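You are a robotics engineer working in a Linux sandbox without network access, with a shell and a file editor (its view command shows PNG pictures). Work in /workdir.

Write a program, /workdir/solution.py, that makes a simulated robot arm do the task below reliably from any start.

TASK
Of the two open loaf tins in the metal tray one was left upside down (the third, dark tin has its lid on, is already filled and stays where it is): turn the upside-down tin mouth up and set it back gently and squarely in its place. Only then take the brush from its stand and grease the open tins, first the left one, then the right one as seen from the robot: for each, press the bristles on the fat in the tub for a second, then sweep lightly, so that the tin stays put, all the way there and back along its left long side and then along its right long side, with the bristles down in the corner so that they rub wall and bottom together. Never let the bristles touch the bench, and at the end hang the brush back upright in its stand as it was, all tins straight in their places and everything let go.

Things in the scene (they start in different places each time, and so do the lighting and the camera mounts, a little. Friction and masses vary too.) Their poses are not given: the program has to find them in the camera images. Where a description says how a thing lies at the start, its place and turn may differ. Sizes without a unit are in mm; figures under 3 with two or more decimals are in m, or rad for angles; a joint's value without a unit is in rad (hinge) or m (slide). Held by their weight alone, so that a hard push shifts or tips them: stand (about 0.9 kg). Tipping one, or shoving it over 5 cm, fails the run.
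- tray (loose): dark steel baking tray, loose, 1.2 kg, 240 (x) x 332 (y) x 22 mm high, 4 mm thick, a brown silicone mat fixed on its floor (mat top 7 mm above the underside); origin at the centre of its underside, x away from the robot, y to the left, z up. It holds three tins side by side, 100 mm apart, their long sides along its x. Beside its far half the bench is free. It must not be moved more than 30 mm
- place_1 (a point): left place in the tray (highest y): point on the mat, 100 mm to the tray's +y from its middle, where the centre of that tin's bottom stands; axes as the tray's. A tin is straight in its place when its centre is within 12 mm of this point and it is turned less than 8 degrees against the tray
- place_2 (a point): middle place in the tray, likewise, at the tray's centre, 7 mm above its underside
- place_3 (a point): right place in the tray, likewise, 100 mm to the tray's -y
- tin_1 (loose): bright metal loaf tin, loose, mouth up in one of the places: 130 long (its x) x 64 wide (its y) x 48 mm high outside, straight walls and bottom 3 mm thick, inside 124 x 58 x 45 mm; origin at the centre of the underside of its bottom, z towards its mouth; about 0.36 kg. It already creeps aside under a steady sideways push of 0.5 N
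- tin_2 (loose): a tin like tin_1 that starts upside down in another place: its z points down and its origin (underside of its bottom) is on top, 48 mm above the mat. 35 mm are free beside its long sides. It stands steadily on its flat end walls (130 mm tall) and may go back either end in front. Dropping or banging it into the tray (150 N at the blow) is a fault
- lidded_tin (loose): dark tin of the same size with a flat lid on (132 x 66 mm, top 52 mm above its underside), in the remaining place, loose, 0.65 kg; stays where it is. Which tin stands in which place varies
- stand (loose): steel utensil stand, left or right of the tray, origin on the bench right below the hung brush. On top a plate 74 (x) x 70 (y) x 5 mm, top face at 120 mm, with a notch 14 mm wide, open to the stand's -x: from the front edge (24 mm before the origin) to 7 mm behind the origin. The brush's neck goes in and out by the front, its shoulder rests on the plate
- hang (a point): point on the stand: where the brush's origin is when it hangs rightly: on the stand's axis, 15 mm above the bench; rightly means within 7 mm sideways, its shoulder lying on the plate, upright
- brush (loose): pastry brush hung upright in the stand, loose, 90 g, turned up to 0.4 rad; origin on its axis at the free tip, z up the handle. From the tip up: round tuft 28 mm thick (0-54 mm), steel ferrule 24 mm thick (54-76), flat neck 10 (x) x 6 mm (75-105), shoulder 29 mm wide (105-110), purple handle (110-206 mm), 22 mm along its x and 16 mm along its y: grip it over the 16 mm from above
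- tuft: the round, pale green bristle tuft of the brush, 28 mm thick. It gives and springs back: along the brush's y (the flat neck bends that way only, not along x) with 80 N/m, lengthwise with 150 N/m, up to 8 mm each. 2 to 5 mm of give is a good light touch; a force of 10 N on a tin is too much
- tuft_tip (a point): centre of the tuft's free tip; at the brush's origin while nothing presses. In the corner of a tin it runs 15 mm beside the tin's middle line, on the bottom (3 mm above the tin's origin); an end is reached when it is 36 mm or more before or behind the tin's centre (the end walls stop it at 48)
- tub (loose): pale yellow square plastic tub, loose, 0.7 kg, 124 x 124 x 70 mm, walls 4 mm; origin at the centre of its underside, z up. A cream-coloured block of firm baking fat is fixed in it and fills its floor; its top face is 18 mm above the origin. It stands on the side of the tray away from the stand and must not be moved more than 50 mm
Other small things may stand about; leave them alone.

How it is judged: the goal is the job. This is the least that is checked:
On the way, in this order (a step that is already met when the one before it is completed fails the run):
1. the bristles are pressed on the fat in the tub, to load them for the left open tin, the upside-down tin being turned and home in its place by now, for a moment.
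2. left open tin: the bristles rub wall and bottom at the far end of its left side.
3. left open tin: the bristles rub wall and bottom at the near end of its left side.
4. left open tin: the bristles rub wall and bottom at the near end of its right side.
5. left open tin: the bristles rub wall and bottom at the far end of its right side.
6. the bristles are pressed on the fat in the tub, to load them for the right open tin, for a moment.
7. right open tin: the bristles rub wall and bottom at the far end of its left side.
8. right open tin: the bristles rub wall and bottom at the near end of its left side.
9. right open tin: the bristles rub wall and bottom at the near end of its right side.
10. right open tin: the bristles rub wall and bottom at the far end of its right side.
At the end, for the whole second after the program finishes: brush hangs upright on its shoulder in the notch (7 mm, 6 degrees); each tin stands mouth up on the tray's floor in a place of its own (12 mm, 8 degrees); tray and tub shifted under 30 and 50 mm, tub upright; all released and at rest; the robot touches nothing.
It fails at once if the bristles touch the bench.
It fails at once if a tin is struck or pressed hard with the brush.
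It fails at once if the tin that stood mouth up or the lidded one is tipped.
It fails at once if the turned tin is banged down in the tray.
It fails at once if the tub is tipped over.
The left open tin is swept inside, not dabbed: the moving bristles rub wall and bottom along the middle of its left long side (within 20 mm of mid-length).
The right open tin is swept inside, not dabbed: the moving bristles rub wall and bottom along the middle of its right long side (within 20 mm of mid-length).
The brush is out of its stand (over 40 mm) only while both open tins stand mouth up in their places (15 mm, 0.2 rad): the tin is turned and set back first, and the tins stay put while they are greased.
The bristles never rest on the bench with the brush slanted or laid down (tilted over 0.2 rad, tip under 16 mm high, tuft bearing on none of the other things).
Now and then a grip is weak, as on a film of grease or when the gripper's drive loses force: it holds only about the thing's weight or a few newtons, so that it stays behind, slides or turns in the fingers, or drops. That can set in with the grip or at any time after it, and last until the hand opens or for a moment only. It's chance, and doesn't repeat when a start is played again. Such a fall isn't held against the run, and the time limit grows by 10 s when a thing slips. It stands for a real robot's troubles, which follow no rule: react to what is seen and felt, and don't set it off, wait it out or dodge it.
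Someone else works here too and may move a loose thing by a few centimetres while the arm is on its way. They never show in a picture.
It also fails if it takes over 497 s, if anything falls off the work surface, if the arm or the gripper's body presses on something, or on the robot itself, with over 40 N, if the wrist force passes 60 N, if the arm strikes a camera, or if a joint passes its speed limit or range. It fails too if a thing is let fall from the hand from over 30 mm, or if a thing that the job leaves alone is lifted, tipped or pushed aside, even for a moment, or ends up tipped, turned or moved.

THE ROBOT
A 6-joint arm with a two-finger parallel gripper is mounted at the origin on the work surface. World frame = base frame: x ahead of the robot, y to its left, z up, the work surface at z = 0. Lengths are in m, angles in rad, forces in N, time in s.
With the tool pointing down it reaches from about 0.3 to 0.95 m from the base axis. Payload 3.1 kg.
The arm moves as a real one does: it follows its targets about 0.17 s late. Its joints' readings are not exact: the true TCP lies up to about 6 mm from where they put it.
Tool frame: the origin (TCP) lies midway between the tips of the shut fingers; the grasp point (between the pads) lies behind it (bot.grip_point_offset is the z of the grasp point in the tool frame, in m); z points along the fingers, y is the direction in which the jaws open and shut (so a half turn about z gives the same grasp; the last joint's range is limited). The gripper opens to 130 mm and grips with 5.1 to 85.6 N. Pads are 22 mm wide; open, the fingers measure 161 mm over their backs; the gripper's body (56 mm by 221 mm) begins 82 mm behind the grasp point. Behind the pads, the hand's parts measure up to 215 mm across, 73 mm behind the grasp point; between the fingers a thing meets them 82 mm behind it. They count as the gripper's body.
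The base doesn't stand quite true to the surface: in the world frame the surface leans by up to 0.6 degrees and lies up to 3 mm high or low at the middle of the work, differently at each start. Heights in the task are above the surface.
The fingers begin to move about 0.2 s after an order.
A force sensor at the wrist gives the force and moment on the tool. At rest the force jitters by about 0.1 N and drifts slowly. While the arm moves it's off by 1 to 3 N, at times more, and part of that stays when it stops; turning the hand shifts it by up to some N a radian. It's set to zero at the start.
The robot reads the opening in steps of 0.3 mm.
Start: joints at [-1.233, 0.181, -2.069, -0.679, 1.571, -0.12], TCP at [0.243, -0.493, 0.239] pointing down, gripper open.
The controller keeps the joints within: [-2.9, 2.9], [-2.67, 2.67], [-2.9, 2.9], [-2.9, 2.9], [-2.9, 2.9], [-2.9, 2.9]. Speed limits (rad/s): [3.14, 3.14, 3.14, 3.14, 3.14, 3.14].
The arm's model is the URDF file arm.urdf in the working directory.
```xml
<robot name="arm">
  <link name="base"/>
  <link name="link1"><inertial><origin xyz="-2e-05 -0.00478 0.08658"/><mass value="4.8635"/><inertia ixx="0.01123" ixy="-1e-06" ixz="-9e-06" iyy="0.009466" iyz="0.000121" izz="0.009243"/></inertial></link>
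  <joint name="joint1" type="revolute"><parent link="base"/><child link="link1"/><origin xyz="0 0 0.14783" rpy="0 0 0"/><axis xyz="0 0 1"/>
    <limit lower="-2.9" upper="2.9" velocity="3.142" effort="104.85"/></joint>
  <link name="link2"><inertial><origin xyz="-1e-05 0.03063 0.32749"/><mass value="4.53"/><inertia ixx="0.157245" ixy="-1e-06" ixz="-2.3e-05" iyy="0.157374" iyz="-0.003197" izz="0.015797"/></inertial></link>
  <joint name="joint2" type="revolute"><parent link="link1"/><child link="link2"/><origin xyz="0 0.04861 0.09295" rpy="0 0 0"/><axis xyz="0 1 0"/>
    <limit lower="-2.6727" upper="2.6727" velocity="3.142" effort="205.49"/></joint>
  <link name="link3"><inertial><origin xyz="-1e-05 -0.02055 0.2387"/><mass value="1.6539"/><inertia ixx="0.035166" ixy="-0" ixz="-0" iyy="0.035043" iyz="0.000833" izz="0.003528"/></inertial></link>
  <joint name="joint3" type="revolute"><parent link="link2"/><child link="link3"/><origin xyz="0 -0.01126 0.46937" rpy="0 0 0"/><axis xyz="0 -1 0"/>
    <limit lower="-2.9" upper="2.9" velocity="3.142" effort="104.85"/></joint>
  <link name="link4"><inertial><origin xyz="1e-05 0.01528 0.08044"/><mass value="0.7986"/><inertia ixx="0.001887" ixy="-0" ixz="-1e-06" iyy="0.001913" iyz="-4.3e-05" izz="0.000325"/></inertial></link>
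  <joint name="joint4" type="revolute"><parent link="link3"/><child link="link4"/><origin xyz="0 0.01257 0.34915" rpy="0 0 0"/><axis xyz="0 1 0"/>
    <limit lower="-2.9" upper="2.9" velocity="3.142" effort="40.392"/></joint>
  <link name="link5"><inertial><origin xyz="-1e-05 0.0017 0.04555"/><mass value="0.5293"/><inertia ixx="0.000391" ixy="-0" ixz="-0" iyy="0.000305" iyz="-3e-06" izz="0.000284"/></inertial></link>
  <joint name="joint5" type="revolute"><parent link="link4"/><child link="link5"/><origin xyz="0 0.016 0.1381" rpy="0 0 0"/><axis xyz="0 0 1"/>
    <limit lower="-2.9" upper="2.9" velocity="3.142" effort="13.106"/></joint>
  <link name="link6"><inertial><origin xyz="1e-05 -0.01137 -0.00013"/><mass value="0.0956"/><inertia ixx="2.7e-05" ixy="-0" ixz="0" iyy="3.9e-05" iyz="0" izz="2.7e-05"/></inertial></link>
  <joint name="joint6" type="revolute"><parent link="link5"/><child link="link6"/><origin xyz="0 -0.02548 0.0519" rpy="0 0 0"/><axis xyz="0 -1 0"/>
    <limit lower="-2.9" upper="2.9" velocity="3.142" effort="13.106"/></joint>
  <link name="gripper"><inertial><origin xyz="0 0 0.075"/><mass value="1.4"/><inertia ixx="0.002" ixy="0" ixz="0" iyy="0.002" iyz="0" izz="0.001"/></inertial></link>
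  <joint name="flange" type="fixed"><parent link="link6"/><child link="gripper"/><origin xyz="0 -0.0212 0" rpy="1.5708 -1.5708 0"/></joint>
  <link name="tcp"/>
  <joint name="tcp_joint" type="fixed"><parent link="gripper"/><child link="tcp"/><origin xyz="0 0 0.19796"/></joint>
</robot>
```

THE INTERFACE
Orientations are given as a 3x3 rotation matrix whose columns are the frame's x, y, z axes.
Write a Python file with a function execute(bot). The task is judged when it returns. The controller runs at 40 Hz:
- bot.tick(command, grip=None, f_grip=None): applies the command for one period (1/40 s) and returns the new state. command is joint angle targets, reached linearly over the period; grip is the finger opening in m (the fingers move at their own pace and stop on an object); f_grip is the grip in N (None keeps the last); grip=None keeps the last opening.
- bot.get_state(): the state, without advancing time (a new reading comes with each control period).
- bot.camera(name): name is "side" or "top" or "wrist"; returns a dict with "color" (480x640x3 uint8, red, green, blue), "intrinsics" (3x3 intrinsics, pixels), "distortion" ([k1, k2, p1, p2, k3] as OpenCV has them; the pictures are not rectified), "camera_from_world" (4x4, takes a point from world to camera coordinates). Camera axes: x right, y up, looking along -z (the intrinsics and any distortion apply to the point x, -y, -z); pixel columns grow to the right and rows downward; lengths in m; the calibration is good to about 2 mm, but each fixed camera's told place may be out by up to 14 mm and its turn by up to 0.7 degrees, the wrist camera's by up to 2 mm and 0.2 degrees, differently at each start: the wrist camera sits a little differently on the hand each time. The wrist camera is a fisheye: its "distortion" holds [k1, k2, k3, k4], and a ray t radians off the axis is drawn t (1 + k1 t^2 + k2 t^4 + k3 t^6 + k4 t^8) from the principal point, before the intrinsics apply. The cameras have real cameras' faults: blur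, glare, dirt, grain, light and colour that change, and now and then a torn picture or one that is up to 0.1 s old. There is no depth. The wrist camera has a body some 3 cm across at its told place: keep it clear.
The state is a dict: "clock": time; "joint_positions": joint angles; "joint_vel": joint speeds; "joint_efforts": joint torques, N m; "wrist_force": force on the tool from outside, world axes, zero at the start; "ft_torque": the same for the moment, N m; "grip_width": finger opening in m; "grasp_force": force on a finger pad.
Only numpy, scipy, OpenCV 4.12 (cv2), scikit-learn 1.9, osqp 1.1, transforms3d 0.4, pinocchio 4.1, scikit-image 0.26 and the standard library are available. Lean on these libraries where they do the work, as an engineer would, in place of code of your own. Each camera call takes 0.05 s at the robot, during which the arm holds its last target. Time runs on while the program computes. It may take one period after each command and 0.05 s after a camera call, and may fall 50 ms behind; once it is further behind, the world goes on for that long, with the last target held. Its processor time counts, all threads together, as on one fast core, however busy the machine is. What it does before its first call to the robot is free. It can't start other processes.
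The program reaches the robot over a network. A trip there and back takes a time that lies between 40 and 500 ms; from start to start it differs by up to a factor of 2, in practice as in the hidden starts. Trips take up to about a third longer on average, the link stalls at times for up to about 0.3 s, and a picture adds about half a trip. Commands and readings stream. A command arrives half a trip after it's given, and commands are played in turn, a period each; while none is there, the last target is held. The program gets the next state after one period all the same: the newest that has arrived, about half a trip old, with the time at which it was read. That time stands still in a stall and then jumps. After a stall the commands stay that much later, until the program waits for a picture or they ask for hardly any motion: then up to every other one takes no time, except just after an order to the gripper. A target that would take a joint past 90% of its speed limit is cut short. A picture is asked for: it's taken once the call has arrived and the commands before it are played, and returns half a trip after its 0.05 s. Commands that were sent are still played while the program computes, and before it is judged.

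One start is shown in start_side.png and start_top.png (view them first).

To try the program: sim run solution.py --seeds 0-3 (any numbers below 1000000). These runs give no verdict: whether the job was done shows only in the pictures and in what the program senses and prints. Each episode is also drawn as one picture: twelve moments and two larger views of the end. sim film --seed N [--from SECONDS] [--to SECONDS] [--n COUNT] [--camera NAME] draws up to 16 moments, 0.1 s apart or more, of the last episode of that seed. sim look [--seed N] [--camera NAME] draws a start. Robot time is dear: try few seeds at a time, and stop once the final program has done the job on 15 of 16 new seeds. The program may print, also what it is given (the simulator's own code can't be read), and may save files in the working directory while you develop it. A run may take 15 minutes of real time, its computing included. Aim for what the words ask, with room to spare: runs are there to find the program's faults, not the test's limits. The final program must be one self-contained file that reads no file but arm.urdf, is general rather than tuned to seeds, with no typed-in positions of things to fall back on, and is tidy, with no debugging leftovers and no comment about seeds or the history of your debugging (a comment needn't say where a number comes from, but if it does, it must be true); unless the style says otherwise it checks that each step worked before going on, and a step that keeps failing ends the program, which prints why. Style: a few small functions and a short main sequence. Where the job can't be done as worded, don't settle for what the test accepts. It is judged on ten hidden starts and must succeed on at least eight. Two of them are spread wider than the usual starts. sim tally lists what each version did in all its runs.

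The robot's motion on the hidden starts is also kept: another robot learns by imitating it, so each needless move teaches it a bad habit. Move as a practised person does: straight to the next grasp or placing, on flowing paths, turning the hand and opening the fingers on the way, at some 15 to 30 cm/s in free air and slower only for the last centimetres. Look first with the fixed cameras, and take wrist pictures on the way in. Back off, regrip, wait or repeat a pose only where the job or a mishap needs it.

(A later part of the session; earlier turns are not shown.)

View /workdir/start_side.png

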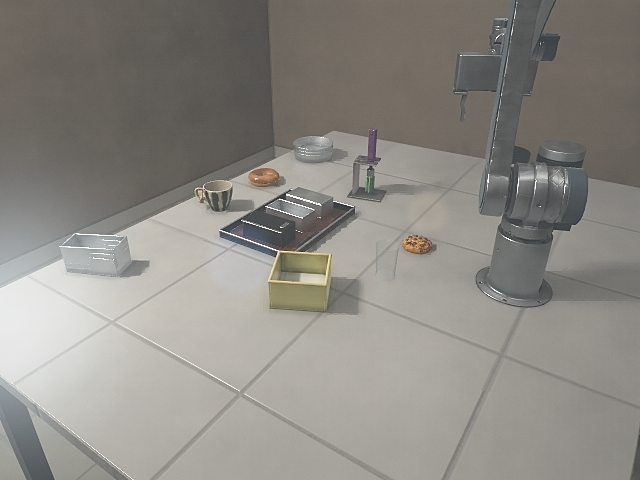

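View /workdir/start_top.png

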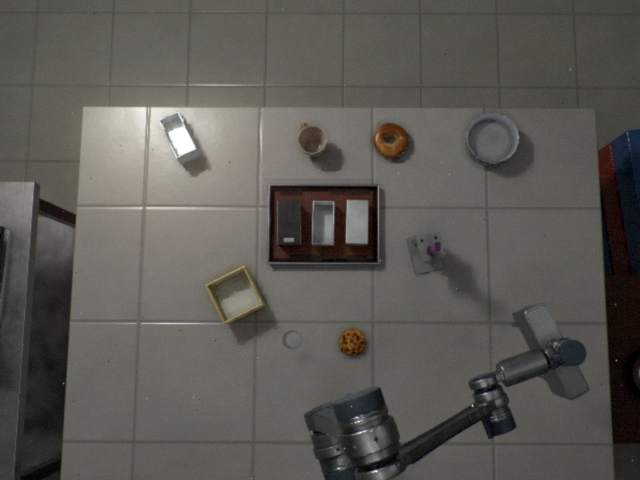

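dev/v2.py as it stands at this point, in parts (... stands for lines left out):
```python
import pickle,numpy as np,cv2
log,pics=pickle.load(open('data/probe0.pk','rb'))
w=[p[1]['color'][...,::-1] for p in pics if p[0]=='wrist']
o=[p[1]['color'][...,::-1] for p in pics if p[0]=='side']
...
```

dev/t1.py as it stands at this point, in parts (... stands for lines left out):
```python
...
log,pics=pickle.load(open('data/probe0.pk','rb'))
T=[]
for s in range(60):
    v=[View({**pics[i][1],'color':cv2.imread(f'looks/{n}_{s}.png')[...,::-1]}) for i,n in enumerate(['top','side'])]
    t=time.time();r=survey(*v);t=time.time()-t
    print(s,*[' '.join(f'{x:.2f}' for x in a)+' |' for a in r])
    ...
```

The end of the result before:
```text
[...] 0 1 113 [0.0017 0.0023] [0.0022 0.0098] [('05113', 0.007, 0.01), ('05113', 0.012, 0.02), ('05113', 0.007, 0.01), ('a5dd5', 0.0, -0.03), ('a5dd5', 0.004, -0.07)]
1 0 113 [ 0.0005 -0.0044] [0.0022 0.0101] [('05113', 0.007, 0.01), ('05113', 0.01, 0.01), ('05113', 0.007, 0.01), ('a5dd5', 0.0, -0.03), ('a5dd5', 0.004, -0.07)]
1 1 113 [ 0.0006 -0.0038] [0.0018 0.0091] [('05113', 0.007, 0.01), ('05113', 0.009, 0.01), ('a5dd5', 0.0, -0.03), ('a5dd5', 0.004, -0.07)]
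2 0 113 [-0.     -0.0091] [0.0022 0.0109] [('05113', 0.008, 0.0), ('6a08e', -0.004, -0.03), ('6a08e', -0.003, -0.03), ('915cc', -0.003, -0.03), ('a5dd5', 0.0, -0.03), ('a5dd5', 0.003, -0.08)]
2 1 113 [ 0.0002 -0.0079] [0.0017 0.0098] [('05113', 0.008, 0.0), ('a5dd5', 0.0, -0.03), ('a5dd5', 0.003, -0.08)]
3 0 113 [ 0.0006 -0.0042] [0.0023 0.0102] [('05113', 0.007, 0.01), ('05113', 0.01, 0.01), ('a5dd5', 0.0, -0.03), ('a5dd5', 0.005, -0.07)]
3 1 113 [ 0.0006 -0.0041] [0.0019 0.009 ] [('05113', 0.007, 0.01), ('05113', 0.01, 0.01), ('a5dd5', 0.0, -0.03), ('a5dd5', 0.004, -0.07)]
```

```bash
cd /workdir; cat > dev/t18.py <<'E'
import sys; sys.path[:0]=['dev','.']
from tools import *
from solution import *
from scipy.ndimage import median_filter as mf
for n in sorted(glob.glob('data/[cd]_*')):
    log,pics=load(n); t,P,F=series(log,hand_pose); w=[l[3] for l in log]
    I=[i for i in range(1,len(w)) if 'hang_brush/lower_until_touch/wait' in w[i] and 'wait' not in w[i-1]]
    for i in I:
        M=mf(F[i-80:i+4,3:5]-np.median(F[i-130:i-90,3:5],0),(7,1)); print(n[5:15],(np.abs(M).max(0)).round(2),M[-1].round(2),end=' | ')
E
python3 dev/t18.py; sed -n '/^class Arm/,/^def sight/p' solution.py | head -5
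```

```text
c_fea05113 [0.03 0.04] [-0.01 -0.  ] | c_fea05113 [0.01 0.04] [-0.  0.] | c_fea321df [0.12 0.53] [-0.08  0.41] | c_fea56dbb [0.13 0.45] [0.11 0.4 ] | c_fea8054d [0.05 0.13] [ 0.01 -0.03] | c_fea8b6b6 [0.01 0.02] [ 0.01 -0.01] | c_fea96389 [0.14 0.42] [0.11 0.42] | c_feaa03fb [0.12 0.48] [0.12 0.34] | d_fea0baa0 [0.27 0.7 ] [0.08 0.07] | d_fea3af02 [0.02 0.03] [0.   0.01] | d_fea4c548 [0.02 0.03] [-0. -0.] | d_fea5115d [0.01 0.03] [0.   0.01] | d_fea62d37 [0.03 0.03] [-0.02 -0.01] | d_fea6a08e [0.03 0.03] [-0.01 -0.01] | d_fea915cc [0.01 0.03] [-0.   -0.01] | d_feaa5dd5 [0.04 0.13] [-0.01 -0.1 ] | d_feaa5dd5 [0.01 0.03] [ 0. -0.] | d_feac74dd [0.02 0.03] [-0.    0.01] | d_fead208f [0.03 0.04] [ 0.02 -0.02] | class Arm:
    """Streams straight moves through a smoothing filter, so that each blends into the next."""

    def __init__(self, bot):
        self.bot, self.state = bot, bot.get_state()
```

```bash
cd /workdir; cp solution.py dev/v_d.py; cat > solution.py <<'E'
"""Turn the upside-down loaf tin over, grease both open tins and hang the brush back.

The fixed cameras give rough places; the wrist camera refines each before the hand goes in.
The tin is turned in two quarter turns in its own lane, standing on its end in between.
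The brush finds the fat, the bottoms and the walls by the moment at the wrist.

A pose is (x, y, z, yaw, tilt): a place, a turn about the vertical, then a turn about its own y.
For the hand, tilt 0 points down and a positive tilt points back at the robot.
"""
from collections import deque

import cv2
import numpy as np
import pinocchio as pin
from scipy.optimize import minimize

cv2.setNumThreads(1)

DT = 1 / 40
QUARTER = np.pi / 2
LENGTH, WIDTH, HEIGHT, WALL = 0.130, 0.064, 0.048, 0.003        # of a tin
MAT = 0.007                         # top of the mat above the tray's underside
FAT = 0.018                         # top of the fat above the tub's underside
HUNG = 0.015                        # tip of the hung brush above the bench


class Failed(Exception):
    """The job cannot go on."""


class Mishap(Exception):
    """A step went wrong and is to be done again."""


# ---------------------------------------------------------------- poses

def pose(x=0., y=0., z=0., yaw=0., tilt=0.):
    return np.array([x, y, z, yaw, tilt])


def shifted(p, x=0., y=0., z=0., yaw=0., tilt=0.):
    """Pose p moved along its own level axes."""
    c, s = np.cos(p[3]), np.sin(p[3])
    return p + pose(c * x - s * y, s * x + c * y, z, yaw, tilt)


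def relative(p, origin):
    """The shift that takes origin to p."""
    return shifted(pose(yaw=-origin[3]), *(p - origin)) + pose(yaw=origin[3])


def rotation(p):
    return pin.rpy.rpyToMatrix(0., p[4], p[3])


def placed(p, points):
    return points @ rotation(p).T + p[:3]


def backed_off(hand, distance):
    return hand + pose(*rotation(hand)[:, 2] * distance)


def place_of(tray, index):
    """Place 0, 1 or 2 from the left, on the mat."""
    return shifted(tray, y=0.1 * (1 - index), z=MAT)


def box(x, y, z):
    return np.stack(np.meshgrid(x, y, z), axis=-1).reshape(-1, 3)


# ---------------------------------------------------------------- edge models

def line(a, b, step=0.004):
    """An edge, as rows of a point and a second point just further along."""
    a, b = np.array(a), np.array(b)
    length = np.linalg.norm(b - a)
    n = round(length / step)
    points = a + np.outer((np.arange(n) + 0.5) / n, b - a)
    return np.stack([points, points + 0.001 * (b - a) / length], axis=1)


def rectangle(half_x, half_y, z, y=0., step=0.004):
    corners = [(i * half_x, y + j * half_y, z) for i, j in ((1, 1), (1, -1), (-1, -1), (-1, 1))]
    return np.vstack([line(corners[i - 1], corners[i], step) for i in range(4)])


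def ring(radius, z, n, x=0., y=0., half_angle=np.pi):
    angle = half_angle * ((2 * np.arange(n)[:, None] + 1) / n - 1) + [0, 0.02]
    return np.dstack([x + radius * np.cos(angle), y + radius * np.sin(angle), np.full((n, 2), z)])


TIN_TOP = rectangle(LENGTH / 2, WIDTH / 2, HEIGHT)
TIN_MOUTH = rectangle(LENGTH / 2 - 0.004, WIDTH / 2 - 0.004, HEIGHT)
TIN_END = rectangle(HEIGHT / 2, WIDTH / 2, LENGTH, step=0.002)
TRAY = np.vstack([rectangle(0.120 - d, 0.166 - d, 0.022, step=0.01) for d in (0, 0.004)]
                 + [rectangle(LENGTH / 2, WIDTH / 2, MAT + HEIGHT, y, 0.01) for y in (-0.1, 0, 0.1)])
TUB = np.vstack([rectangle(half, half, 0.070, step=0.008) for half in (0.062, 0.058)])
STAND = np.vstack([line((0.050, -0.035, 0.120), (0.050, 0.035, 0.120), 0.003)]
                  + [line((-0.024, y, 0.120), (0.050, y, 0.120), 0.003) for y in (-0.035, 0.035)]
                  + [ring(0.004, 0.120, 24, 0.036, y) for y in (-0.02, 0.02)]       # screws, then seams
                  + [line((0.016, y, 0.120), (0.050, y, 0.120)) for y in (-0.0085, -0.0055, 0.0055, 0.0085)])
HUNG_BRUSH = np.vstack([rectangle(0.011, 0.008, HUNG + 0.206, step=0.001), ring(0.014, HUNG + 0.110, 30)])
SHOULDER = ring(0.0128, 0.110, 15, x=-0.001, half_angle=1.7)[:, 0]
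TUFT_ROOT = ring(0.013, 0.054, 15, half_angle=1.6)[:, 0]


# ---------------------------------------------------------------- pictures

CELL = 0.004                        # grid of the plan views


def blur(image, sigma):
    return cv2.GaussianBlur(image, (0, 0), sigma)


def edges_of(image):
    """The structure tensor (xx, xy, yy) of every pixel, averaged over the colours."""
    smooth = blur(image, 0.6)
    gx, gy = (np.atleast_3d(cv2.Sobel(smooth, -1, *order, scale=1 / 8)) for order in ((1, 0), (0, 1)))
    return np.dstack([np.einsum("ijk,ijk->ij", a, b) for a, b in ((gx, gx), (gx, gy), (gy, gy))]) / gx.shape[2]


class View:
    """A picture and its calibration."""

    def __init__(self, picture):
        self.rgb = picture["color"].astype(np.float32)
        self.K, self.k = picture["intrinsics"], np.asarray(picture["distortion"])
        self.from_world = np.float32(np.diag([1, -1, -1, 1]) @ picture["camera_from_world"])[:3]
        self.free = np.ones(self.rgb.shape[:2], np.float32)
        self.edges = edges_of(np.log(self.rgb + 20))

    def pixels(self, points):
        turned = np.tensordot(self.from_world[:, :3], np.float32(points), (1, -1))
        x, y, z = (row + shift for row, shift in zip(turned, self.from_world[:, 3]))
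        r = np.hypot(x, y) + 1e-9
        if len(self.k) == 4:
            t, radial = np.arctan2(r, z), self.k
        else:
            t, radial = np.minimum(r / z, 0.9), self.k[[0, 1, 4]]
        scale = t * np.polyval(np.float32([*radial[::-1], 1]), t * t) / r
        (fx, _, cx), (_, fy, cy) = self.K[:2].tolist()
        return np.stack([fx * scale * x + cx, fy * scale * y + cy], axis=-1)

    def hide(self, points):
        """Ignore what lies behind the hull of these points."""
        cv2.fillConvexPoly(self.free, cv2.convexHull(self.pixels(points).round().astype(np.int32)), 0)

    def sample(self, image, points):
        return cv2.remap(image, self.pixels(points), None, cv2.INTER_LINEAR)

    def plan(self, xy, z):
        """Log red, green and blue of the places xy at height z, the prevailing colour taken for white."""
        rgb = np.log(self.sample(self.rgb, np.dstack([xy, np.full(xy.shape[:2], z)])) + 8)
        return cv2.split(rgb - np.median(rgb[::4, ::4], axis=(0, 1)))

    def greenness(self):
        """Positive on the tuft and negative on the handle, against the upper middle of the picture."""
        amount = cv2.transform(np.log(self.rgb + 8), np.array([[-0.5, 1, -0.5]]))
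        return amount - np.median(amount[100:270:4, 150:490:4])


def yellow(r, g, b):
    return np.clip(np.minimum(r, g) - b - abs(r - g), 0, 0.4)


def purple(r, g, b):
    return np.clip(np.minimum(r, b) - g - 0.2 * abs(r - b), 0, 0.4)


def grid(x0, x1, y0, y1, step=CELL):
    return np.dstack(np.meshgrid(np.arange(x0, x1, step), np.arange(y0, y1, step), indexing="ij"))


def peak(image, xy):
    i = np.unravel_index(image.argmax(), image.shape)
    return image[i], *xy[i]


def find_frame(image, xy, half_x, half_y, yaws, band=0.02):
    """The pose at which a rectangle's inner border stands out most from its surroundings."""
    n = int((np.hypot(half_x, half_y) + band) / CELL) + 2
    x, y = np.mgrid[-n:n + 1, -n:n + 1] * CELL
    found = []
    for yaw in yaws:
        c, s = np.cos(yaw), np.sin(yaw)
        d = np.maximum(abs(c * x + s * y) - half_x, abs(c * y - s * x) - half_y)
        inside, outside = (d < 0) & (d > -band), (d > 0) & (d < band)
        kernel = np.float32(inside / inside.sum() - outside / outside.sum())
        found.append((*peak(cv2.filter2D(image, -1, kernel), xy), 0, yaw))
    return pose(*max(found)[1:])


def edge_support(view, edges, model, p, offsets=np.zeros((1, 3))):
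    """How well (0 to 1) a model at pose p lies on edges of its own direction, for each offset."""
    points = placed(p, model)
    tx, ty = np.diff(view.pixels(points), axis=1)[:, 0].T
    xx, xy, yy = cv2.split(view.sample(edges, points[:, 0] + offsets[:, None]))
    along = (xx * tx * tx + 2 * xy * tx * ty + yy * ty * ty) / (tx * tx + ty * ty + 1e-9)
    strength = np.maximum(np.sqrt(abs(xx + yy - along)) - np.sqrt(abs(along)), 0)
    return (strength / (strength + 0.05)).mean(axis=1)


def fit(view, model, guess, reach, turn, rise=0., edges=None):
    """Lay a model on the picture's edges; returns its pose and its support.

    The search covers +-reach sideways, +-turn in yaw and about +-rise in height.
    """
    def steps(span, size):
        return np.arange(-int(span / size), int(span / size) + 1) * size

    edges = (view.edges if edges is None else edges) * view.free[..., None]
    pixel = np.linalg.norm(view.from_world @ [*placed(guess, model[:, 0]).mean(axis=0), 1]) / view.K[0, 0]
    angle = pixel / np.hypot(*model[:, 0, :2].T).max()
    offsets = box(steps(reach, 1.5 * pixel), steps(reach, 1.5 * pixel), 0)
    soft, sparse = blur(edges, 0.8), model[::len(model) // 80 + 1]
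    starts = []
    for yaw in steps(turn, 1.1 * angle):
        support = edge_support(view, soft, sparse, guess + pose(yaw=yaw), offsets)
        starts.append((support.max(), *offsets[support.argmax()], yaw))
    start = guess + pose(*max(starts)[1:])

    model = model[view.sample(view.free, placed(start, model)).min(axis=1) > 0.99]
    if len(model) < 8:
        return start, 0.
    unit = np.array([pixel, pixel, rise / 3, angle])

    def cost(u):
        return 0.001 * u[2] ** 2 - edge_support(view, edges, model, start + pose(*u * unit))[0]

    best = minimize(cost, np.zeros(4), method="Nelder-Mead", options=dict(
        initial_simplex=np.vstack([np.zeros(4), np.eye(4)]) - 0.2, xatol=0.03, fatol=1e-3, maxfev=160))
    return start + pose(*best.x * unit), -best.fun


def top_face(view, tin):
    """Brightness and unevenness of the middle of a lying tin's top."""
    xy = grid(-0.054, 0.055, -0.022, 0.023, 0.002)
    points = placed(tin, np.dstack([xy, np.full(xy.shape[:2], HEIGHT)]))
    shade = blur(np.log(view.sample(view.rgb, points).mean(axis=2) + 8), 1).ravel()
    slope = np.column_stack([np.ones(len(shade)), xy.reshape(-1, 2)])
    return np.median(shade), np.std(shade - slope @ np.linalg.lstsq(slope, shade)[0])


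def survey(top, side):
    """Rough poses of the tray, the tub and the stand, from the fixed cameras."""
    xy = grid(0.2, 0.9, -0.75, 0.75)
    tray = find_frame(-top.plan(xy, 0.02)[1], xy, 0.120, 0.166, np.arange(-0.6, 0.6, 0.05))
    tray = fit(top, TRAY, tray, 0.01, 0.05)[0]
    leftward = (xy - tray[:2]) @ rotation(tray)[:2, 1]
    tub = find_frame(yellow(*top.plan(xy, 0.06)) * (abs(leftward) > 0.1), xy, 0.066, 0.066, np.arange(-0.8, 0.8, 0.2))
    above, aside = (sum(purple(*view.plan(xy, z)) for z in (0.14, 0.17, 0.2)) for view in (top, side))
    handle = blur(above, 2) * (0.06 + blur(aside, 6)) + 0.01 * blur(aside, 2)
    handle *= (leftward * np.sign(relative(tub, tray)[1]) < -0.12) & (np.linalg.norm(xy - tray[:2], axis=2) > 0.21)
    return tray, tub, pose(*peak(handle, xy)[1:])


class Scene:
    """Where things were last seen. Tins are numbered by their places."""

    def __init__(self, bot):
        for _ in range(3):
            top, side = View(bot.camera("top")), View(bot.camera("side"))
            self.tray, self.tub, self.stand = survey(top, side)
            self.find_tins(top, range(3))
            brightness, unevenness = np.transpose([top_face(top, self.tins[i]) for i in range(3)])
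            self.open = [i for i in range(3) if i != brightness.argmin()]
            self.upside_down, upright = sorted(self.open, key=lambda i: unevenness[i])
            if unevenness[upright] > 1.5 * unevenness[self.upside_down]:
                return
        raise Failed("cannot tell which tin is upside down")

    def find_tins(self, view, indices):
        self.tins = {i: fit(view, TIN_TOP, place_of(self.tray, i), 0.02, 0.2)[0] for i in indices}

    def straight(self, index):
        off = relative(self.tins[index], place_of(self.tray, index))
        return np.hypot(*off[:2]) < 0.009 and abs(off[3]) < 0.09

    def obstacles(self):
        """Cylinders (pose, radius, height) round the stand's plate, the brush and the tub."""
        return [(shifted(self.stand, x=0.013), 0.05, 0.122), (self.stand, 0.018, 0.222), (self.tub, 0.085, 0.072)]


# ---------------------------------------------------------------- the arm

MODEL = pin.buildModelFromUrdf("arm.urdf")
DATA = MODEL.createData()
TCP = MODEL.getFrameId("tcp")
BLEND = np.hanning(21)[1:-1] / np.hanning(21).sum()
FAST, NEAR, CREEP = 0.25, 0.12, 0.004       # speeds in free air, next to things and into contact
SPIN, JOINT_SPEED = 1.0, 1.6
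OVER_BRUSH = 0.25                           # fingertips at this height clear the hung brush


def hand_frame(q):
    """Place and rotation of the fingertips, with z back along the fingers."""
    pin.framesForwardKinematics(MODEL, DATA, q)
    return DATA.oMf[TCP].translation, DATA.oMf[TCP].rotation * [1, -1, -1]


def hand_pose(q):
    place, turn = hand_frame(np.array(q))
    _, tilt, yaw = pin.rpy.matrixToRpy(turn)
    return pose(*place, yaw, tilt)


def joints_for(hand, q):
    """Inverse kinematics, starting from q; None if the pose is out of reach."""
    wanted = rotation(hand)
    for _ in range(25):
        place, turn = hand_frame(q)
        error = np.r_[hand[:3] - place, pin.log3(wanted @ turn.T)]
        if abs(error).max() < 1e-5:
            return q if abs(q).max() < 2.89 and q[2] < -0.15 else None
        step = np.linalg.solve(pin.computeFrameJacobian(MODEL, DATA, q, TCP, pin.LOCAL_WORLD_ALIGNED), error)
        q = q + step / max(1, 2 * abs(step).max())
    return None


class Arm:
    """Streams straight moves through a smoothing filter, so that each blends into the next."""

    def __init__(self, bot):
        self.bot, self.state = bot, bot.get_state()
        self.q = np.array(self.state["joint_positions"])
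        self.jump(self.actual)
        self.skew = self.q - self.joints(self.goal)     # the start's slight roll, faded out
        self.opening = self.squeeze = None
        self.held = None                                # width of the thing in the fingers
        self.wary = False                               # whether a weakening grip interrupts the move
        self.loads, self.pad_forces = deque(maxlen=20), deque(maxlen=5)

    @property
    def actual(self):
        return hand_pose(self.state["joint_positions"])

    @property
    def weak(self):
        return max(self.pad_forces) < 0.4 * self.squeeze

    def load(self, periods):
        """Force and moment at the wrist over the last few periods."""
        return np.median(list(self.loads)[-periods:], axis=0)

    def joints(self, hand):
        q = joints_for(hand, self.q)
        if q is None:
            raise Failed(f"the pose {hand.round(3)} is out of reach")
        return q

    def jump(self, hand):
        self.goal, self.recent = hand, deque([hand] * len(BLEND), maxlen=len(BLEND))

    def stop(self):
        self.jump(BLEND @ np.array(self.recent))

    def tick(self):
        self.recent.append(self.goal)
        self.q, self.skew = self.joints(BLEND @ np.array(self.recent)), 0.9 * self.skew
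        self.state = self.bot.tick(self.q + self.skew, grip=self.opening, f_grip=self.squeeze)
        self.loads.append(np.r_[self.state["wrist_force"], self.state["ft_torque"]])
        self.pad_forces.append(self.state["grasp_force"])
        if self.held and self.state["grip_width"] < self.held - 0.006:
            self.held, self.wary = None, False
            raise Mishap("it left the fingers")
        if self.wary and self.weak:
            self.wary = False
            raise Mishap("the grip has gone weak")

    def wait(self, seconds):
        for _ in range(round(seconds / DT)):
            self.tick()

    def path(self, goal, speed):
        """The poses, a period apart, on the straight way to goal."""
        change = goal - self.goal
        seconds = max(np.linalg.norm(change[:3]) / speed, np.linalg.norm(change[3:]) / SPIN,
                      abs(self.joints(goal) - self.joints(self.goal)).max() / JOINT_SPEED)
        return np.linspace(self.goal, goal, int(seconds / DT) + 2)[1:]

    def move(self, goal, speed=FAST):
        for self.goal in self.path(goal, speed):
            self.tick()

    def reach_for(self, hand, distance):
        self.move(backed_off(hand, distance))
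        self.move(hand, NEAR)

    def flush(self):
        """Let the filter run out."""
        while self.recent[0] is not self.goal:
            self.tick()

    def arriving(self):
        """Yields every period until the readings show the hand at its goal."""
        for _ in range(70):
            error = abs(self.actual - self.goal)
            if self.recent[0] is self.goal and error[:3].max() < 0.0008 and error[3:].max() < 0.005:
                return
            self.tick()
            yield

    def feeling(self, goal, speed):
        """A move that yields every period, until the readings show that it has ended."""
        for self.goal in self.path(goal, speed):
            self.tick()
            yield
        yield from self.arriving()

    def settle(self):
        for _ in self.arriving():
            pass
        self.wait(0.1)

    def lower_until_touch(self, lowest, force=1.5):
        """Creep straight down until something bears; tells whether it did."""
        self.settle()
        free = self.load(6)[2]
        for _ in self.feeling(pose(*self.goal[:2], lowest, *self.goal[3:]), CREEP):
            if self.load(2)[2] - free > force:
                self.jump(pose(*self.goal[:2], self.actual[2] + 0.0004, *self.goal[3:]))
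                return True
        return False

    def grasp(self, width, force):
        """Shut the fingers; tells whether they hold a thing of this width firmly."""
        self.flush()
        self.opening, self.squeeze = 0., force
        widths = []
        for _ in range(100):
            self.tick()
            widths.append(self.state["grip_width"])
            if len(widths) > 8 and np.ptp(widths[-6:]) < 0.0005 and widths[-1] < width + 0.004:
                break
        self.held = width if abs(widths[-1] - width) < 0.004 and not self.weak else None
        return self.held is not None

    def release(self, opening):
        self.held, self.opening = None, opening
        self.wait(0.4)

    def look(self):
        """A wrist picture, with the hand's body and fingers masked."""
        self.flush()
        self.wait(0.25)
        view = View(self.bot.camera("wrist"))
        view.hide(placed(self.goal, box([-0.03, 0.0225], np.linspace(-0.125, 0.125, 9), [0.0935, 0.16])))
        finger = self.state["grip_width"] / 2 + np.array([-0.001, 0.017])
        for side in (-1, 1):
            view.hide(placed(self.goal, box([-0.012, 0.012], side * finger, [0, 0.09])))
        return view

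    def sight(self, name, find):
        """Take wrist pictures until find(view) gives a pose with enough support."""
        for _ in range(3):
            view = self.look()
            found, support = find(view)
            if support > 0.37:
                return view, found
        raise Failed(f"cannot make out the {name}")


def travel(arm, scene, goal):
    """Go to a pose, rising over the hung brush or bowing out round the base if they are near the way."""
    start, way = arm.goal, goal - arm.goal
    length = np.linalg.norm(way[:2]) + 1e-9

    def nearest(xy):
        share = np.clip((xy - start[:2]) @ way[:2] / length ** 2, 0, 1)
        return share, start + share * way

    share, point = nearest(scene.stand[:2])
    if not arm.held and np.linalg.norm((point - scene.stand)[:2]) < 0.13:
        for s in np.clip([share - 0.13 / length, share + 0.13 / length], 0, 1):
            over = start + s * way
            if over[2] < OVER_BRUSH - 0.006:
                arm.move(pose(*over[:2], OVER_BRUSH, *over[3:]))
    else:
        share, point = nearest(np.zeros(2))
        if 0.2 < share < 0.8 and np.hypot(*point[:2]) < 0.35:
            arm.move(pose(*point[:2] * 0.35 / np.hypot(*point[:2]), *point[2:]))
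    arm.move(goal)


# ---------------------------------------------------------------- turning the tin

TIN_OPENING, TIN_GRIP = WIDTH + 0.020, 28.
GAP = 0.012                         # under a carried tin


def room(arm, scene, hand):
    """The least margin, weighted to about m, that the arm has at a pose of the hand."""
    q = joints_for(hand, arm.q)
    if q is None:
        return -1.
    wrist = np.array([DATA.oMi[i].translation for i in (4, 5, 6)])
    body = placed(hand, box([-0.028, 0.028], [-0.11, -0.055, 0, 0.055, 0.11], [0.09, 0.12, 0.15, 0.19]))
    camera = placed(hand, np.array([0.066, 0, 0.179]))
    points, radii = np.vstack([wrist, camera, body]), np.r_[0.06, 0.04, 0.05, 0.02, np.zeros(len(body))]
    margins = [0.1 * (2.85 - abs(q).max()), 0.1 * (-q[2] - 0.3),            # joint ranges, straight elbow
               0.3 * (wrist[:, 2].min() - 0.12), 0.5 * (camera[2] - 0.05)]  # small things on the bench
    for p, radius, height in scene.obstacles():
        beside = np.linalg.norm(points[:, :2] - p[:2], axis=1) - radius
        margins.append((np.maximum(beside, points[:, 2] - height) - radii).min())
    return min(margins)


def best_swing(arm, scene, start, end):
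    """Margin and starting tilt of the roomiest quarter swing of the hand between two grasp points."""
    def margin(tilt):
        ends = (shifted(start, tilt=tilt), shifted(end, z=GAP, tilt=tilt + QUARTER))
        return min(0.025, *(room(arm, scene, p) for p in ends)) - 0.002 * abs(tilt + QUARTER / 2)
    return max((margin(tilt), tilt) for tilt in np.radians(np.arange(-55, -9, 5)))


def plan_turn(arm, scene, start, end):
    """Where in its lane the tin is to stand on end, and the tilts at which it is gripped."""
    plans = []
    for x in (-0.05, -0.025, 0, 0.025, 0.05):
        spot = shifted(end, x=x, z=(LENGTH - HEIGHT) / 2)
        first, second = best_swing(arm, scene, start, spot), best_swing(arm, scene, spot, end)
        plans.append((first[0] + second[0] - 0.01 * abs(x), spot, first[1], second[1]))
    return max(plans, key=lambda plan: plan[0])[1:]


def carry_tin(arm, end, pitch_from, pitch_to):
    """Grip the tin at its centre, pitch it just above the mat and set its centre down at end."""
    def centre_height(share):
        pitch = pitch_from + share * (pitch_to - pitch_from)
        return LENGTH / 2 * abs(np.sin(pitch)) + HEIGHT / 2 * abs(np.cos(pitch))

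    if not arm.grasp(WIDTH, TIN_GRIP):
        raise Mishap("the fingers got no hold on it")
    start = arm.goal
    end = pose(*end[:4], start[4] + pitch_to - pitch_from)
    arm.move(shifted(start, z=GAP), NEAR)
    for share in np.linspace(0, 1, 11)[1:]:
        arc = centre_height(share) - (1 - share) * centre_height(0) - share * centre_height(1)
        arm.move(shifted(start + share * (end - start), z=arc + GAP + 0.006 * np.sin(np.pi * share)), NEAR)
    arm.move(shifted(end, z=0.007), NEAR)
    lowest = end[2] - centre_height(1) + HEIGHT / 2 - 0.010
    if not arm.lower_until_touch(lowest):
        raise Mishap("it did not meet the mat")
    if not -0.008 < arm.goal[2] - end[2] < 0.0065:
        arm.lower_until_touch(lowest, 8.)       # lets a tin that hangs askew come flat
        raise Mishap("it met the mat at the wrong height")
    arm.release(TIN_OPENING)


def inspect_tin(arm, scene, index):
    """Look down on a tin; tells whether it is mouth "up", mouth "down" or "on end"."""
    arm.opening = TIN_OPENING
    travel(arm, scene, shifted(place_of(scene.tray, index), x=-0.06, z=0.16))
    view, scene.tray = arm.sight("tray", lambda view: fit(view, TRAY, scene.tray, 0.075, 0.2, 0.006))
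    scene.find_tins(view, scene.open)
    (lying, fits_lying), (on_end, fits_on_end) = (
        fit(view, model, place_of(scene.tray, index), 0.06, 0.3) for model in (TIN_TOP, TIN_END))
    if max(fits_lying, fits_on_end) < 0.5:
        raise Failed("cannot make out how the tin lies")
    if fits_on_end > fits_lying:
        scene.tins[index] = on_end
        return "on end"
    scene.tins[index] = lying
    return "up" if edge_support(view, view.edges, TIN_MOUTH, lying)[0] > 0.43 * fits_lying else "down"


def put_right(arm, scene, index):
    """Bring an open tin mouth up and straight into its place, from however it lies."""
    for _ in range(6):
        attitude = inspect_tin(arm, scene, index)
        if attitude == "up" and scene.straight(index):
            return
        centre = shifted(scene.tins[index], z=(LENGTH if attitude == "on end" else HEIGHT) / 2)
        home = shifted(place_of(scene.tray, index), z=HEIGHT / 2)
        try:
            if attitude == "down":
                spot, first, second = plan_turn(arm, scene, centre, home)
                arm.reach_for(shifted(centre, tilt=first), 0.07)
                carry_tin(arm, spot, 0, QUARTER)
                arm.move(pose(*arm.goal[:4], second))
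                carry_tin(arm, home, QUARTER, 2 * QUARTER)
            elif attitude == "on end":
                arm.reach_for(shifted(centre, tilt=best_swing(arm, scene, centre, home)[1]), 0.10)
                carry_tin(arm, home, QUARTER, 2 * QUARTER)
            else:
                arm.reach_for(centre, 0.07)
                carry_tin(arm, home, 0, 0)
            arm.move(backed_off(arm.goal, 0.05), 0.15)
        except Mishap as why:
            print(f"tin: {why}; looking again")
            arm.stop()
            arm.release(TIN_OPENING)
            arm.move(pose(*arm.goal[:2], home[2] + 0.135, *arm.goal[3:]), 0.15)
    raise Failed("the tin will not stay mouth up in its place")


def straighten_tins(arm, scene):
    for index in scene.open:
        if not scene.straight(index):
            put_right(arm, scene, index)


def turn_tin(arm, scene):
    from_above = scene.tray
    put_right(arm, scene, scene.upside_down)
    camera_error = pose(*(scene.tray - from_above)[:2].clip(-0.03, 0.03), scene.tray[2])
    scene.tub, scene.stand = scene.tub + camera_error, scene.stand + camera_error
    straighten_tins(arm, scene)


# ---------------------------------------------------------------- the brush

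BRUSH_OPENING, BRUSH_GRIP = 0.06, 30.
REACH = 0.140                       # from the fingertips to the tip of the held brush
CARRY = 0.135                       # height of the tip on its ways, clear of the stand and of small things
LIFT = 0.012                        # of the shoulder over the plate, on the way in and out
SHORT = 0.002                       # of the stand's axis, to keep the neck off the end of the notch
LEVER = 0.32                        # from the force sensor to where the tuft rubs
PUSH_PER_GIVE = 80.                 # N/m, sideways
DRAG_PER_GIVE = 40.                 # N of friction at the tip per m of lengthwise give
GIVE = 0.0035                       # against wall and bottom
CORNER, STROKE = 0.015, 0.043       # the tip's run in a tin, from the tin's centre


def colour_spots(view):
    """Small purple and small green patches."""
    greenness = view.greenness()
    return [blur(amount, 0.7) - blur(amount, 3) for amount in (np.maximum(-greenness, 0), np.maximum(greenness, 0))]


class Brush:
    """The held brush, and how it sits in the fingers as the wrist camera sees it."""

    def __init__(self, arm):
        self.arm, self.pads = arm, -arm.bot.grip_point_offset
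        self.slide = self.pitch = 0.    # down the handle and about the pads, since it was gripped
        self.doubt = 0.                 # a further slide, seen but too small to be sure of
        self.fat_error = None           # how much higher than expected the tip met the fat
        self.bottom = None              # the height at which the tip met a tin's bottom
        self.rest = np.zeros(6)
        self.first_view, self.first_hand = arm.look(), arm.goal
        offsets = box(*[np.linspace(-0.005, 0.005, 41)] * 2, 0)
        points = placed(self.first_hand, SHOULDER - [0, 0, REACH] + offsets[:, None])
        match = self.first_view.sample(colour_spots(self.first_view)[0], points).sum(axis=1)
        self.offset = offsets[match.argmax()]

    def measure(self, view, tuft_hidden=False):
        """The least slide and pitch that put the purple shoulder and the green tuft where they show."""
        slides, pitches = np.arange(-0.02, 0.06, 0.001), np.zeros(1) if tuft_hidden else np.arange(-0.4, 0.4, 0.01)
        parts = list(zip(colour_spots(view), [SHOULDER] if tuft_hidden else [SHOULDER, TUFT_ROOT]))
        pivot = pose(*placed(self.first_hand, self.offset + [0, 0, self.pads]), self.first_hand[3])
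        down = np.outer(REACH + self.pads + slides, [0, 0, 1])[:, None]
        match = np.array([sum(self.first_view.sample(spots, placed(shifted(pivot, tilt=pitch), part - down)).sum(axis=1)
                              for spots, part in parts) for pitch in pitches])
        match = match / match.max() - 1.5 * abs(slides) - 0.3 * abs(pitches)[:, None]
        i, j = np.unravel_index(match.argmax(), match.shape)
        return slides[j], pitches[i]

    def slipped(self, view):
        """Tells whether the brush has moved in the fingers, and takes note of it."""
        slide, pitch = self.measure(view)
        moved = abs(slide - self.slide) > 0.0085 or abs(pitch - self.pitch) > 0.035
        if moved:
            self.slide, self.pitch = slide, pitch
        self.doubt = max(slide - self.slide - 0.002, 0)
        return moved

    def hand_for(self, tip):
        pivot = shifted(tip, *-self.offset[:2], REACH + self.pads + self.slide, tilt=-self.pitch)
        return backed_off(pivot, -self.pads)

    def tip(self, hand):
        """Where the unbent tuft's tip is for a pose of the hand."""
        return pose(*shifted(backed_off(hand, self.pads), *self.offset[:2], -REACH - self.pads - self.slide)[:4])

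    def move(self, tip, speed=FAST):
        self.arm.move(self.hand_for(tip), speed)

    def rise(self):
        tip = self.tip(self.arm.goal)
        self.move(pose(*tip[:2], max(tip[2], CARRY), tip[3]), 0.2)

    def rub(self, periods):
        """Level force on the tuft, along the brush's x and y, from the moment at the wrist."""
        mx, my, _ = (self.arm.load(periods) - self.rest)[3:] @ rotation(self.arm.goal)
        return np.array([-my, mx]) / LEVER

    def look_from(self, scene, tip, name, find):
        """Carry the brush to a place, find a thing from there and zero the sensor; also tells of a slip."""
        travel(self.arm, scene, self.hand_for(tip))
        view, found = self.arm.sight(name, find)
        slipped = self.slipped(view)
        self.arm.wait(0.25)
        self.rest = self.arm.load(8)
        return found, slipped


def touch_down(brush, surface, margin):
    """Slant down towards the robot until the tuft drags; returns the tip's pose at the surface."""
    arm, start = brush.arm, shifted(surface, z=margin + brush.doubt)
    brush.move(shifted(start, z=0.012), 0.15)
    brush.move(start, 0.04)
    trail = []
    for _ in arm.feeling(brush.hand_for(shifted(start, x=-0.042, z=-0.021)), 0.009):
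        height = brush.tip(arm.actual)[2]
        if height > start[2] + 0.001:
            continue
        trail.append((height, brush.rub(1)[0]))
        heights, drags = np.transpose(trail)
        earlier = drags[heights > height + 0.002]
        free, threshold = (np.median(earlier), 0.075) if len(earlier) > 10 else (0., 0.13)
        drag = np.median(drags[-7:]) - free
        if len(trail) >= 7 and drag > threshold:
            arm.stop()
            return pose(*brush.tip(arm.goal)[:2], heights[-4] + drag / DRAG_PER_GIVE, surface[3])
    raise Mishap("the bristles met nothing")


def find_tub(brush, scene):
    over = shifted(pose(*scene.tub[:2], CARRY - 0.015, scene.tray[3]), x=-0.04)
    scene.tub, slipped = brush.look_from(scene, over, "tub", lambda view: fit(view, TUB, scene.tub, 0.07, 0.8))
    if slipped:
        raise Mishap("it has moved in the fingers")


def load_brush(brush, scene):
    """Press the bristles on the fat for a second."""
    fat = shifted(pose(*scene.tub[:3], scene.tray[3]), x=0.015, z=FAT)
    error, margin = (0., 0.009) if brush.fat_error is None else (brush.fat_error, 0.004)
    brush.move(shifted(fat, x=-0.015, z=0.07))
    felt = touch_down(brush, shifted(fat, z=error), margin)
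    brush.fat_error = felt[2] - fat[2]
    brush.move(shifted(felt, z=-0.0045), 0.01)
    brush.arm.wait(1.3)
    brush.rise()


def sweep_side(brush, bottom, side):
    """From the near corner to the far one and back, following the wall by the tuft's give."""
    arm, wall = brush.arm, CORNER

    def at(x):
        return shifted(bottom, x=x, y=side * (wall + GIVE), z=-GIVE)

    def feel(periods):
        drag, push = brush.rub(periods)
        give = -side * push / PUSH_PER_GIVE
        across = side * relative(brush.tip(arm.actual), bottom)[1]
        return drag, give, np.clip(across - give, CORNER - 0.006, CORNER + 0.006)

    for _ in range(3):
        brush.move(at(-STROKE), 0.05)
        arm.settle()
        _, give, wall = feel(4)
        if abs(give - GIVE) < 0.0012:
            break
    record = []
    for end in (STROKE, -STROKE):
        for x in np.r_[np.linspace(-end, end, 56), np.full(12, end)]:
            drag, give, felt = feel(3)
            record.append((drag, give))
            wall += 0.03 * (felt - wall)
            arm.goal = brush.hand_for(at(x))
            arm.tick()
    drags, gives = np.transpose(record)
    drag = np.ptp(np.percentile(drags, [20, 80])) / 2
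    if np.percentile(gives, 10) < 0.001 or drag < 0.11:
        raise Mishap("the bristles did not rub wall and bottom all along")
    print(f"swept the {'left' if side > 0 else 'right'} side: give {1000 * np.median(gives):.1f} mm, drag {drag:.2f} N")


def sweep_tin(brush, scene, index):
    last = scene.tins[index]
    tin, slipped = brush.look_from(scene, shifted(last, x=-0.045, z=CARRY - 0.03), "tin",
                                   lambda view: fit(view, TIN_TOP, last, 0.04, 0.15))
    if slipped:
        raise Mishap("it has moved in the fingers")
    scene.tins[index] = tin
    bottom = shifted(tin, z=WALL + brush.fat_error / 2)     # the tray lies between the stand and the tub
    if brush.bottom is not None:
        bottom[2] = brush.bottom
    brush.move(shifted(bottom, x=-0.015, z=0.06))
    bottom[2] = brush.bottom = touch_down(brush, bottom, 0.006)[2]
    for side in (1, -1):
        sweep_side(brush, bottom, side)
    brush.move(shifted(bottom, x=-STROKE + 0.010, y=-0.006, z=0.008), 0.06)
    brush.rise()


def find_brush(arm, scene):
    """Look down on the stand; returns the pose of the brush hanging in it."""
    def handle_spot(view):
        xy = grid(-0.09, 0.09, -0.12, 0.12, 0.002) + scene.stand[:2]
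        return peak(blur(purple(*view.plan(xy, scene.stand[2] + 0.2)), 3), xy)

    def find(view):
        return fit(view, STAND, pose(*handle_spot(view)[1:], scene.stand[2]), 0.03, 0.7)

    travel(arm, scene, shifted(scene.stand, x=-0.06, z=OVER_BRUSH - 0.005))
    view, scene.stand = arm.sight("stand with the brush", find)
    outline = edges_of(0.8 * view.greenness() / max(handle_spot(view)[0], 0.05))
    handle, support = fit(view, HUNG_BRUSH, scene.stand, 0.012, 0.7, edges=outline)
    if support < 0.4:
        raise Failed("the brush is not in its stand")
    return handle


def take_brush(arm, scene, handle):
    """Lift the brush off the plate and, if it has come along, draw it out of the notch; else None."""
    hand = shifted(handle, z=HUNG + REACH)
    arm.reach_for(hand, 0.08)
    if arm.grasp(0.016, BRUSH_GRIP):
        brush = Brush(arm)
        brush.move(shifted(scene.stand, x=-SHORT, z=HUNG + LIFT), 0.05)
        if brush.measure(arm.look(), tuft_hidden=True)[0] < LIFT / 2 and not arm.weak:
            brush.move(shifted(scene.stand, x=-0.05, z=HUNG + LIFT), 0.1)
            brush.move(shifted(scene.stand, x=-0.058, z=CARRY + 0.005), 0.2)
            return brush
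        arm.lower_until_touch(hand[2] - 0.002)
    print("brush: the fingers got no hold on it; gripping again")
    let_brush_go(arm)
    return None


def let_brush_go(arm):
    arm.release(BRUSH_OPENING)
    arm.move(backed_off(arm.goal, 0.085), 0.15)


def hang_brush(brush, scene, yaw):
    """Slide the neck into the notch and lower the shoulder on the plate; tells whether the grip had held."""
    arm, held = brush.arm, True
    arm.wary = False
    for _ in range(3):
        brush.rise()
        scene.stand, slipped = brush.look_from(scene, shifted(scene.stand, x=-0.06, z=CARRY), "stand",
                                               lambda view: fit(view, STAND, scene.stand, 0.06, 0.4))
        held = held and not slipped
        inside = shifted(scene.stand, x=-SHORT, z=HUNG + LIFT + brush.doubt)
        brush.move(shifted(scene.stand, x=-0.06, z=CARRY - 0.02))
        brush.move(shifted(inside, x=-0.053), 0.2)
        brush.move(shifted(inside, x=-0.033), 0.06)
        blocked = any(brush.rub(5)[0] < -1.1 and relative(brush.tip(arm.actual), inside)[0] < -0.006
                      for _ in arm.feeling(brush.hand_for(inside), 0.05))
        if not blocked:
            brush.move(shifted(inside, z=0.004 - LIFT, yaw=yaw), 0.03)
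            arm.lower_until_touch(arm.goal[2] - 0.016)
            let_brush_go(arm)
            return held
        print("brush: it met the stand; backing out")
        brush.move(shifted(inside, x=-0.053), 0.1)
    raise Failed("the brush will not go into the notch")


def use_brush(brush, scene, todo, yaw):
    """Grease the tins to do, as far as the grip allows, and hang the brush up; returns those still to do.

    A tin counts as greased once the next picture shows the brush as it was gripped.
    """
    swept, brush.arm.wary = [], True
    try:
        for index in list(todo):
            find_tub(brush, scene)
            todo = [i for i in todo if i not in swept]
            load_brush(brush, scene)
            sweep_tin(brush, scene, index)
            swept.append(index)
    except Mishap as why:
        if not brush.arm.held:
            raise
        print(f"brush: {why}; hanging it up to grip it afresh")
        swept = []
    held = hang_brush(brush, scene, yaw)
    return [i for i in todo if not (held and i in swept)]


def grease_tins(arm, scene):
    arm.opening = BRUSH_OPENING
    handle = find_brush(arm, scene)
    yaw, todo = relative(handle, scene.stand)[3], scene.open
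    for _ in range(5):
        try:
            brush = take_brush(arm, scene, handle)
            todo = use_brush(brush, scene, todo, yaw) if brush else todo
        except Mishap:
            raise Failed("the brush has fallen from the fingers")
        handle = find_brush(arm, scene)
        if not todo and np.hypot(*relative(handle, scene.stand)[:2]) < 0.006:
            return
    raise Failed("the brush keeps slipping")


def check_tins(arm, scene):
    """A last look from above; a tin that has been shifted is put back."""
    top = View(arm.bot.camera("top"))
    scene.tray = fit(top, TRAY, scene.tray, 0.05, 0.1)[0]
    scene.find_tins(top, scene.open)
    straighten_tins(arm, scene)


def execute(bot):
    try:
        scene, arm = Scene(bot), Arm(bot)
        turn_tin(arm, scene)
        grease_tins(arm, scene)
        check_tins(arm, scene)
        print("done: both tins are greased and in their places, and the brush hangs in its stand")
    except Failed as why:
        print(f"stopped: {why}")
E
cat > dev/instr.py <<'E'
np.set_printoptions(precision=4,suppress=True)
_A=[]
_oi=Arm.__init__
def _i(s,b): _A.append(s); _oi(s,b)
Arm.__init__=_i
_T=lambda: f"{_A[0].state['clock']:.1f}" if _A else '0.0'
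_of=fit; _N={id(TRAY):'tray',id(TUB):'tub',id(STAND):'stand',id(HUNG_BRUSH):'hdl',id(TIN_END):'end',id(TIN_TOP):'tin'}
def fit(v,m,g,reach,*a,**k):
    p,q=_of(v,m,g,reach,*a,**k)
    if _A and (m is not TIN_TOP or reach>.03 or len(v.k)==5): print(_N[id(m)],(relative(p,g)[[0,1,2,3]]*[1e3,1e3,1e3,100]).round().astype(int),round(q,2))
    return p,q
_om=Brush.measure
def _m(s,*a,**k):
    r=_om(s,*a,**k); print(f'h{r[0]*1e3:.0f}/{r[1]*100:.0f}'); return r
Brush.measure=_m
_ol=Arm.lower_until_touch
def _l(s,*a):
    z=s.goal[2]; r=_ol(s,*a); print(_T(),'low',r,round((z-s.goal[2])*1e3,1)); return r
Arm.lower_until_touch=_l
_ot=touch_down
def touch_down(b,s,m):
    r=_ot(b,s,m); print(_T(),'touch',round((r[2]-s[2])*1e3,1)); return r
_op=plan_turn
def plan_turn(a,sc,s,e):
    r=_op(a,sc,s,e); print('plan',s[:2].round(2),relative(r[0],e)[0].round(3),np.degrees(r[1:])); return r
_on=inspect_tin
def inspect_tin(*a):
    r=_on(*a); print(_T(),r); return r
E
cat > dev/t19.py <<'E'
import sys; sys.path[:0]=['dev','.']
from tools import *
from solution import *
log,pics=load('data/probe0.pk'); import v_d as O
bad=0
for s in range(60):
    P=[{**pics[i][1],'color':cv2.imread(f'looks/{n}_{s}.png')[...,::-1]} for i,n in enumerate(['top','side'])]
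    class B: camera=lambda n:P[n=='side']
    a=Scene(B); b=O.survey(*map(O.View,P))
    d=[np.linalg.norm((x-y)[:2]) for x,y in zip((a.tray,a.tub,a.stand),b)]
    if max(d)>.008: print(s,np.array(d))
# reach of the turn over a wide spread
class A: q=np.array([0,.4,-1.8,-.63,1.571,0])
class Sc: obstacles=lambda: []
for x in (.38,.42,.46,.7,.74,.78,.82):
    row=[]
    for y,yaw in ((0,0),(.28,-.3),(-.28,.3),(.28,.3),(-.28,-.3)):
        c=pose(x,y,.031,yaw); A.q=joints_for(shifted(c,x=-.06,z=.135),np.array([0,.4,-1.8,-.63,1.571,0]))
        spot,a,b=plan_turn(A,Sc,c,c)
        ps=[backed_off(shifted(c,tilt=a),.07),shifted(c,tilt=a),shifted(spot,z=.022,tilt=a+1.2),shifted(spot,z=.012,tilt=a+QUARTER),shifted(spot,tilt=b),shifted(c,tilt=b+QUARTER),backed_off(shifted(c,tilt=b+QUARTER),.05)]
        row.append(f'{relative(spot,c)[0]:+.3f} {np.degrees(a):.0f} {np.degrees(b):.0f} {min(room(A,Sc,p) for p in ps):+.3f}')
    print(x,' | '.join(row))
E
python3 dev/t19.py
```

```text
53 [0.0003 0.     0.402 ]
0.38 +0.050 -45 -20 -1.000 | +0.025 -30 -40 +0.014 | +0.050 -25 -40 +0.016 | +0.050 -25 -35 +0.001 | +0.050 -20 -35 +0.006
0.42 +0.050 -15 -25 -1.000 | +0.000 -30 -40 +0.016 | +0.025 -35 -45 +0.018 | +0.025 -25 -35 +0.011 | +0.025 -25 -35 +0.010
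0.46 +0.050 -20 -30 +0.000 | -0.050 -30 -40 +0.016 | -0.025 -30 -45 +0.020 | +0.000 -25 -35 +0.011 | +0.000 -25 -35 +0.011
0.7 -0.050 -25 -35 -1.000 | -0.050 -30 -40 -1.000 | -0.050 -30 -40 -0.001 | -0.050 -35 -45 -1.000 | -0.050 -35 -45 -1.000
0.74 -0.050 -35 -40 -1.000 | -0.050 -35 -45 -1.000 | -0.050 -35 -45 -1.000 | -0.050 -45 -50 -1.000 | -0.025 -45 -50 -1.000
0.78 -0.050 -40 -50 -1.000 | -0.050 -45 -50 -1.000 | -0.050 -45 -50 -1.000 | -0.050 -50 -45 -1.000 | -0.050 -50 -45 -1.000
0.82 -0.050 -50 -55 -1.000 | -0.050 -50 -45 -1.000 | -0.050 -50 -45 -1.000 | -0.050 -55 -45 -1.000 | -0.050 -55 -45 -1.000
```

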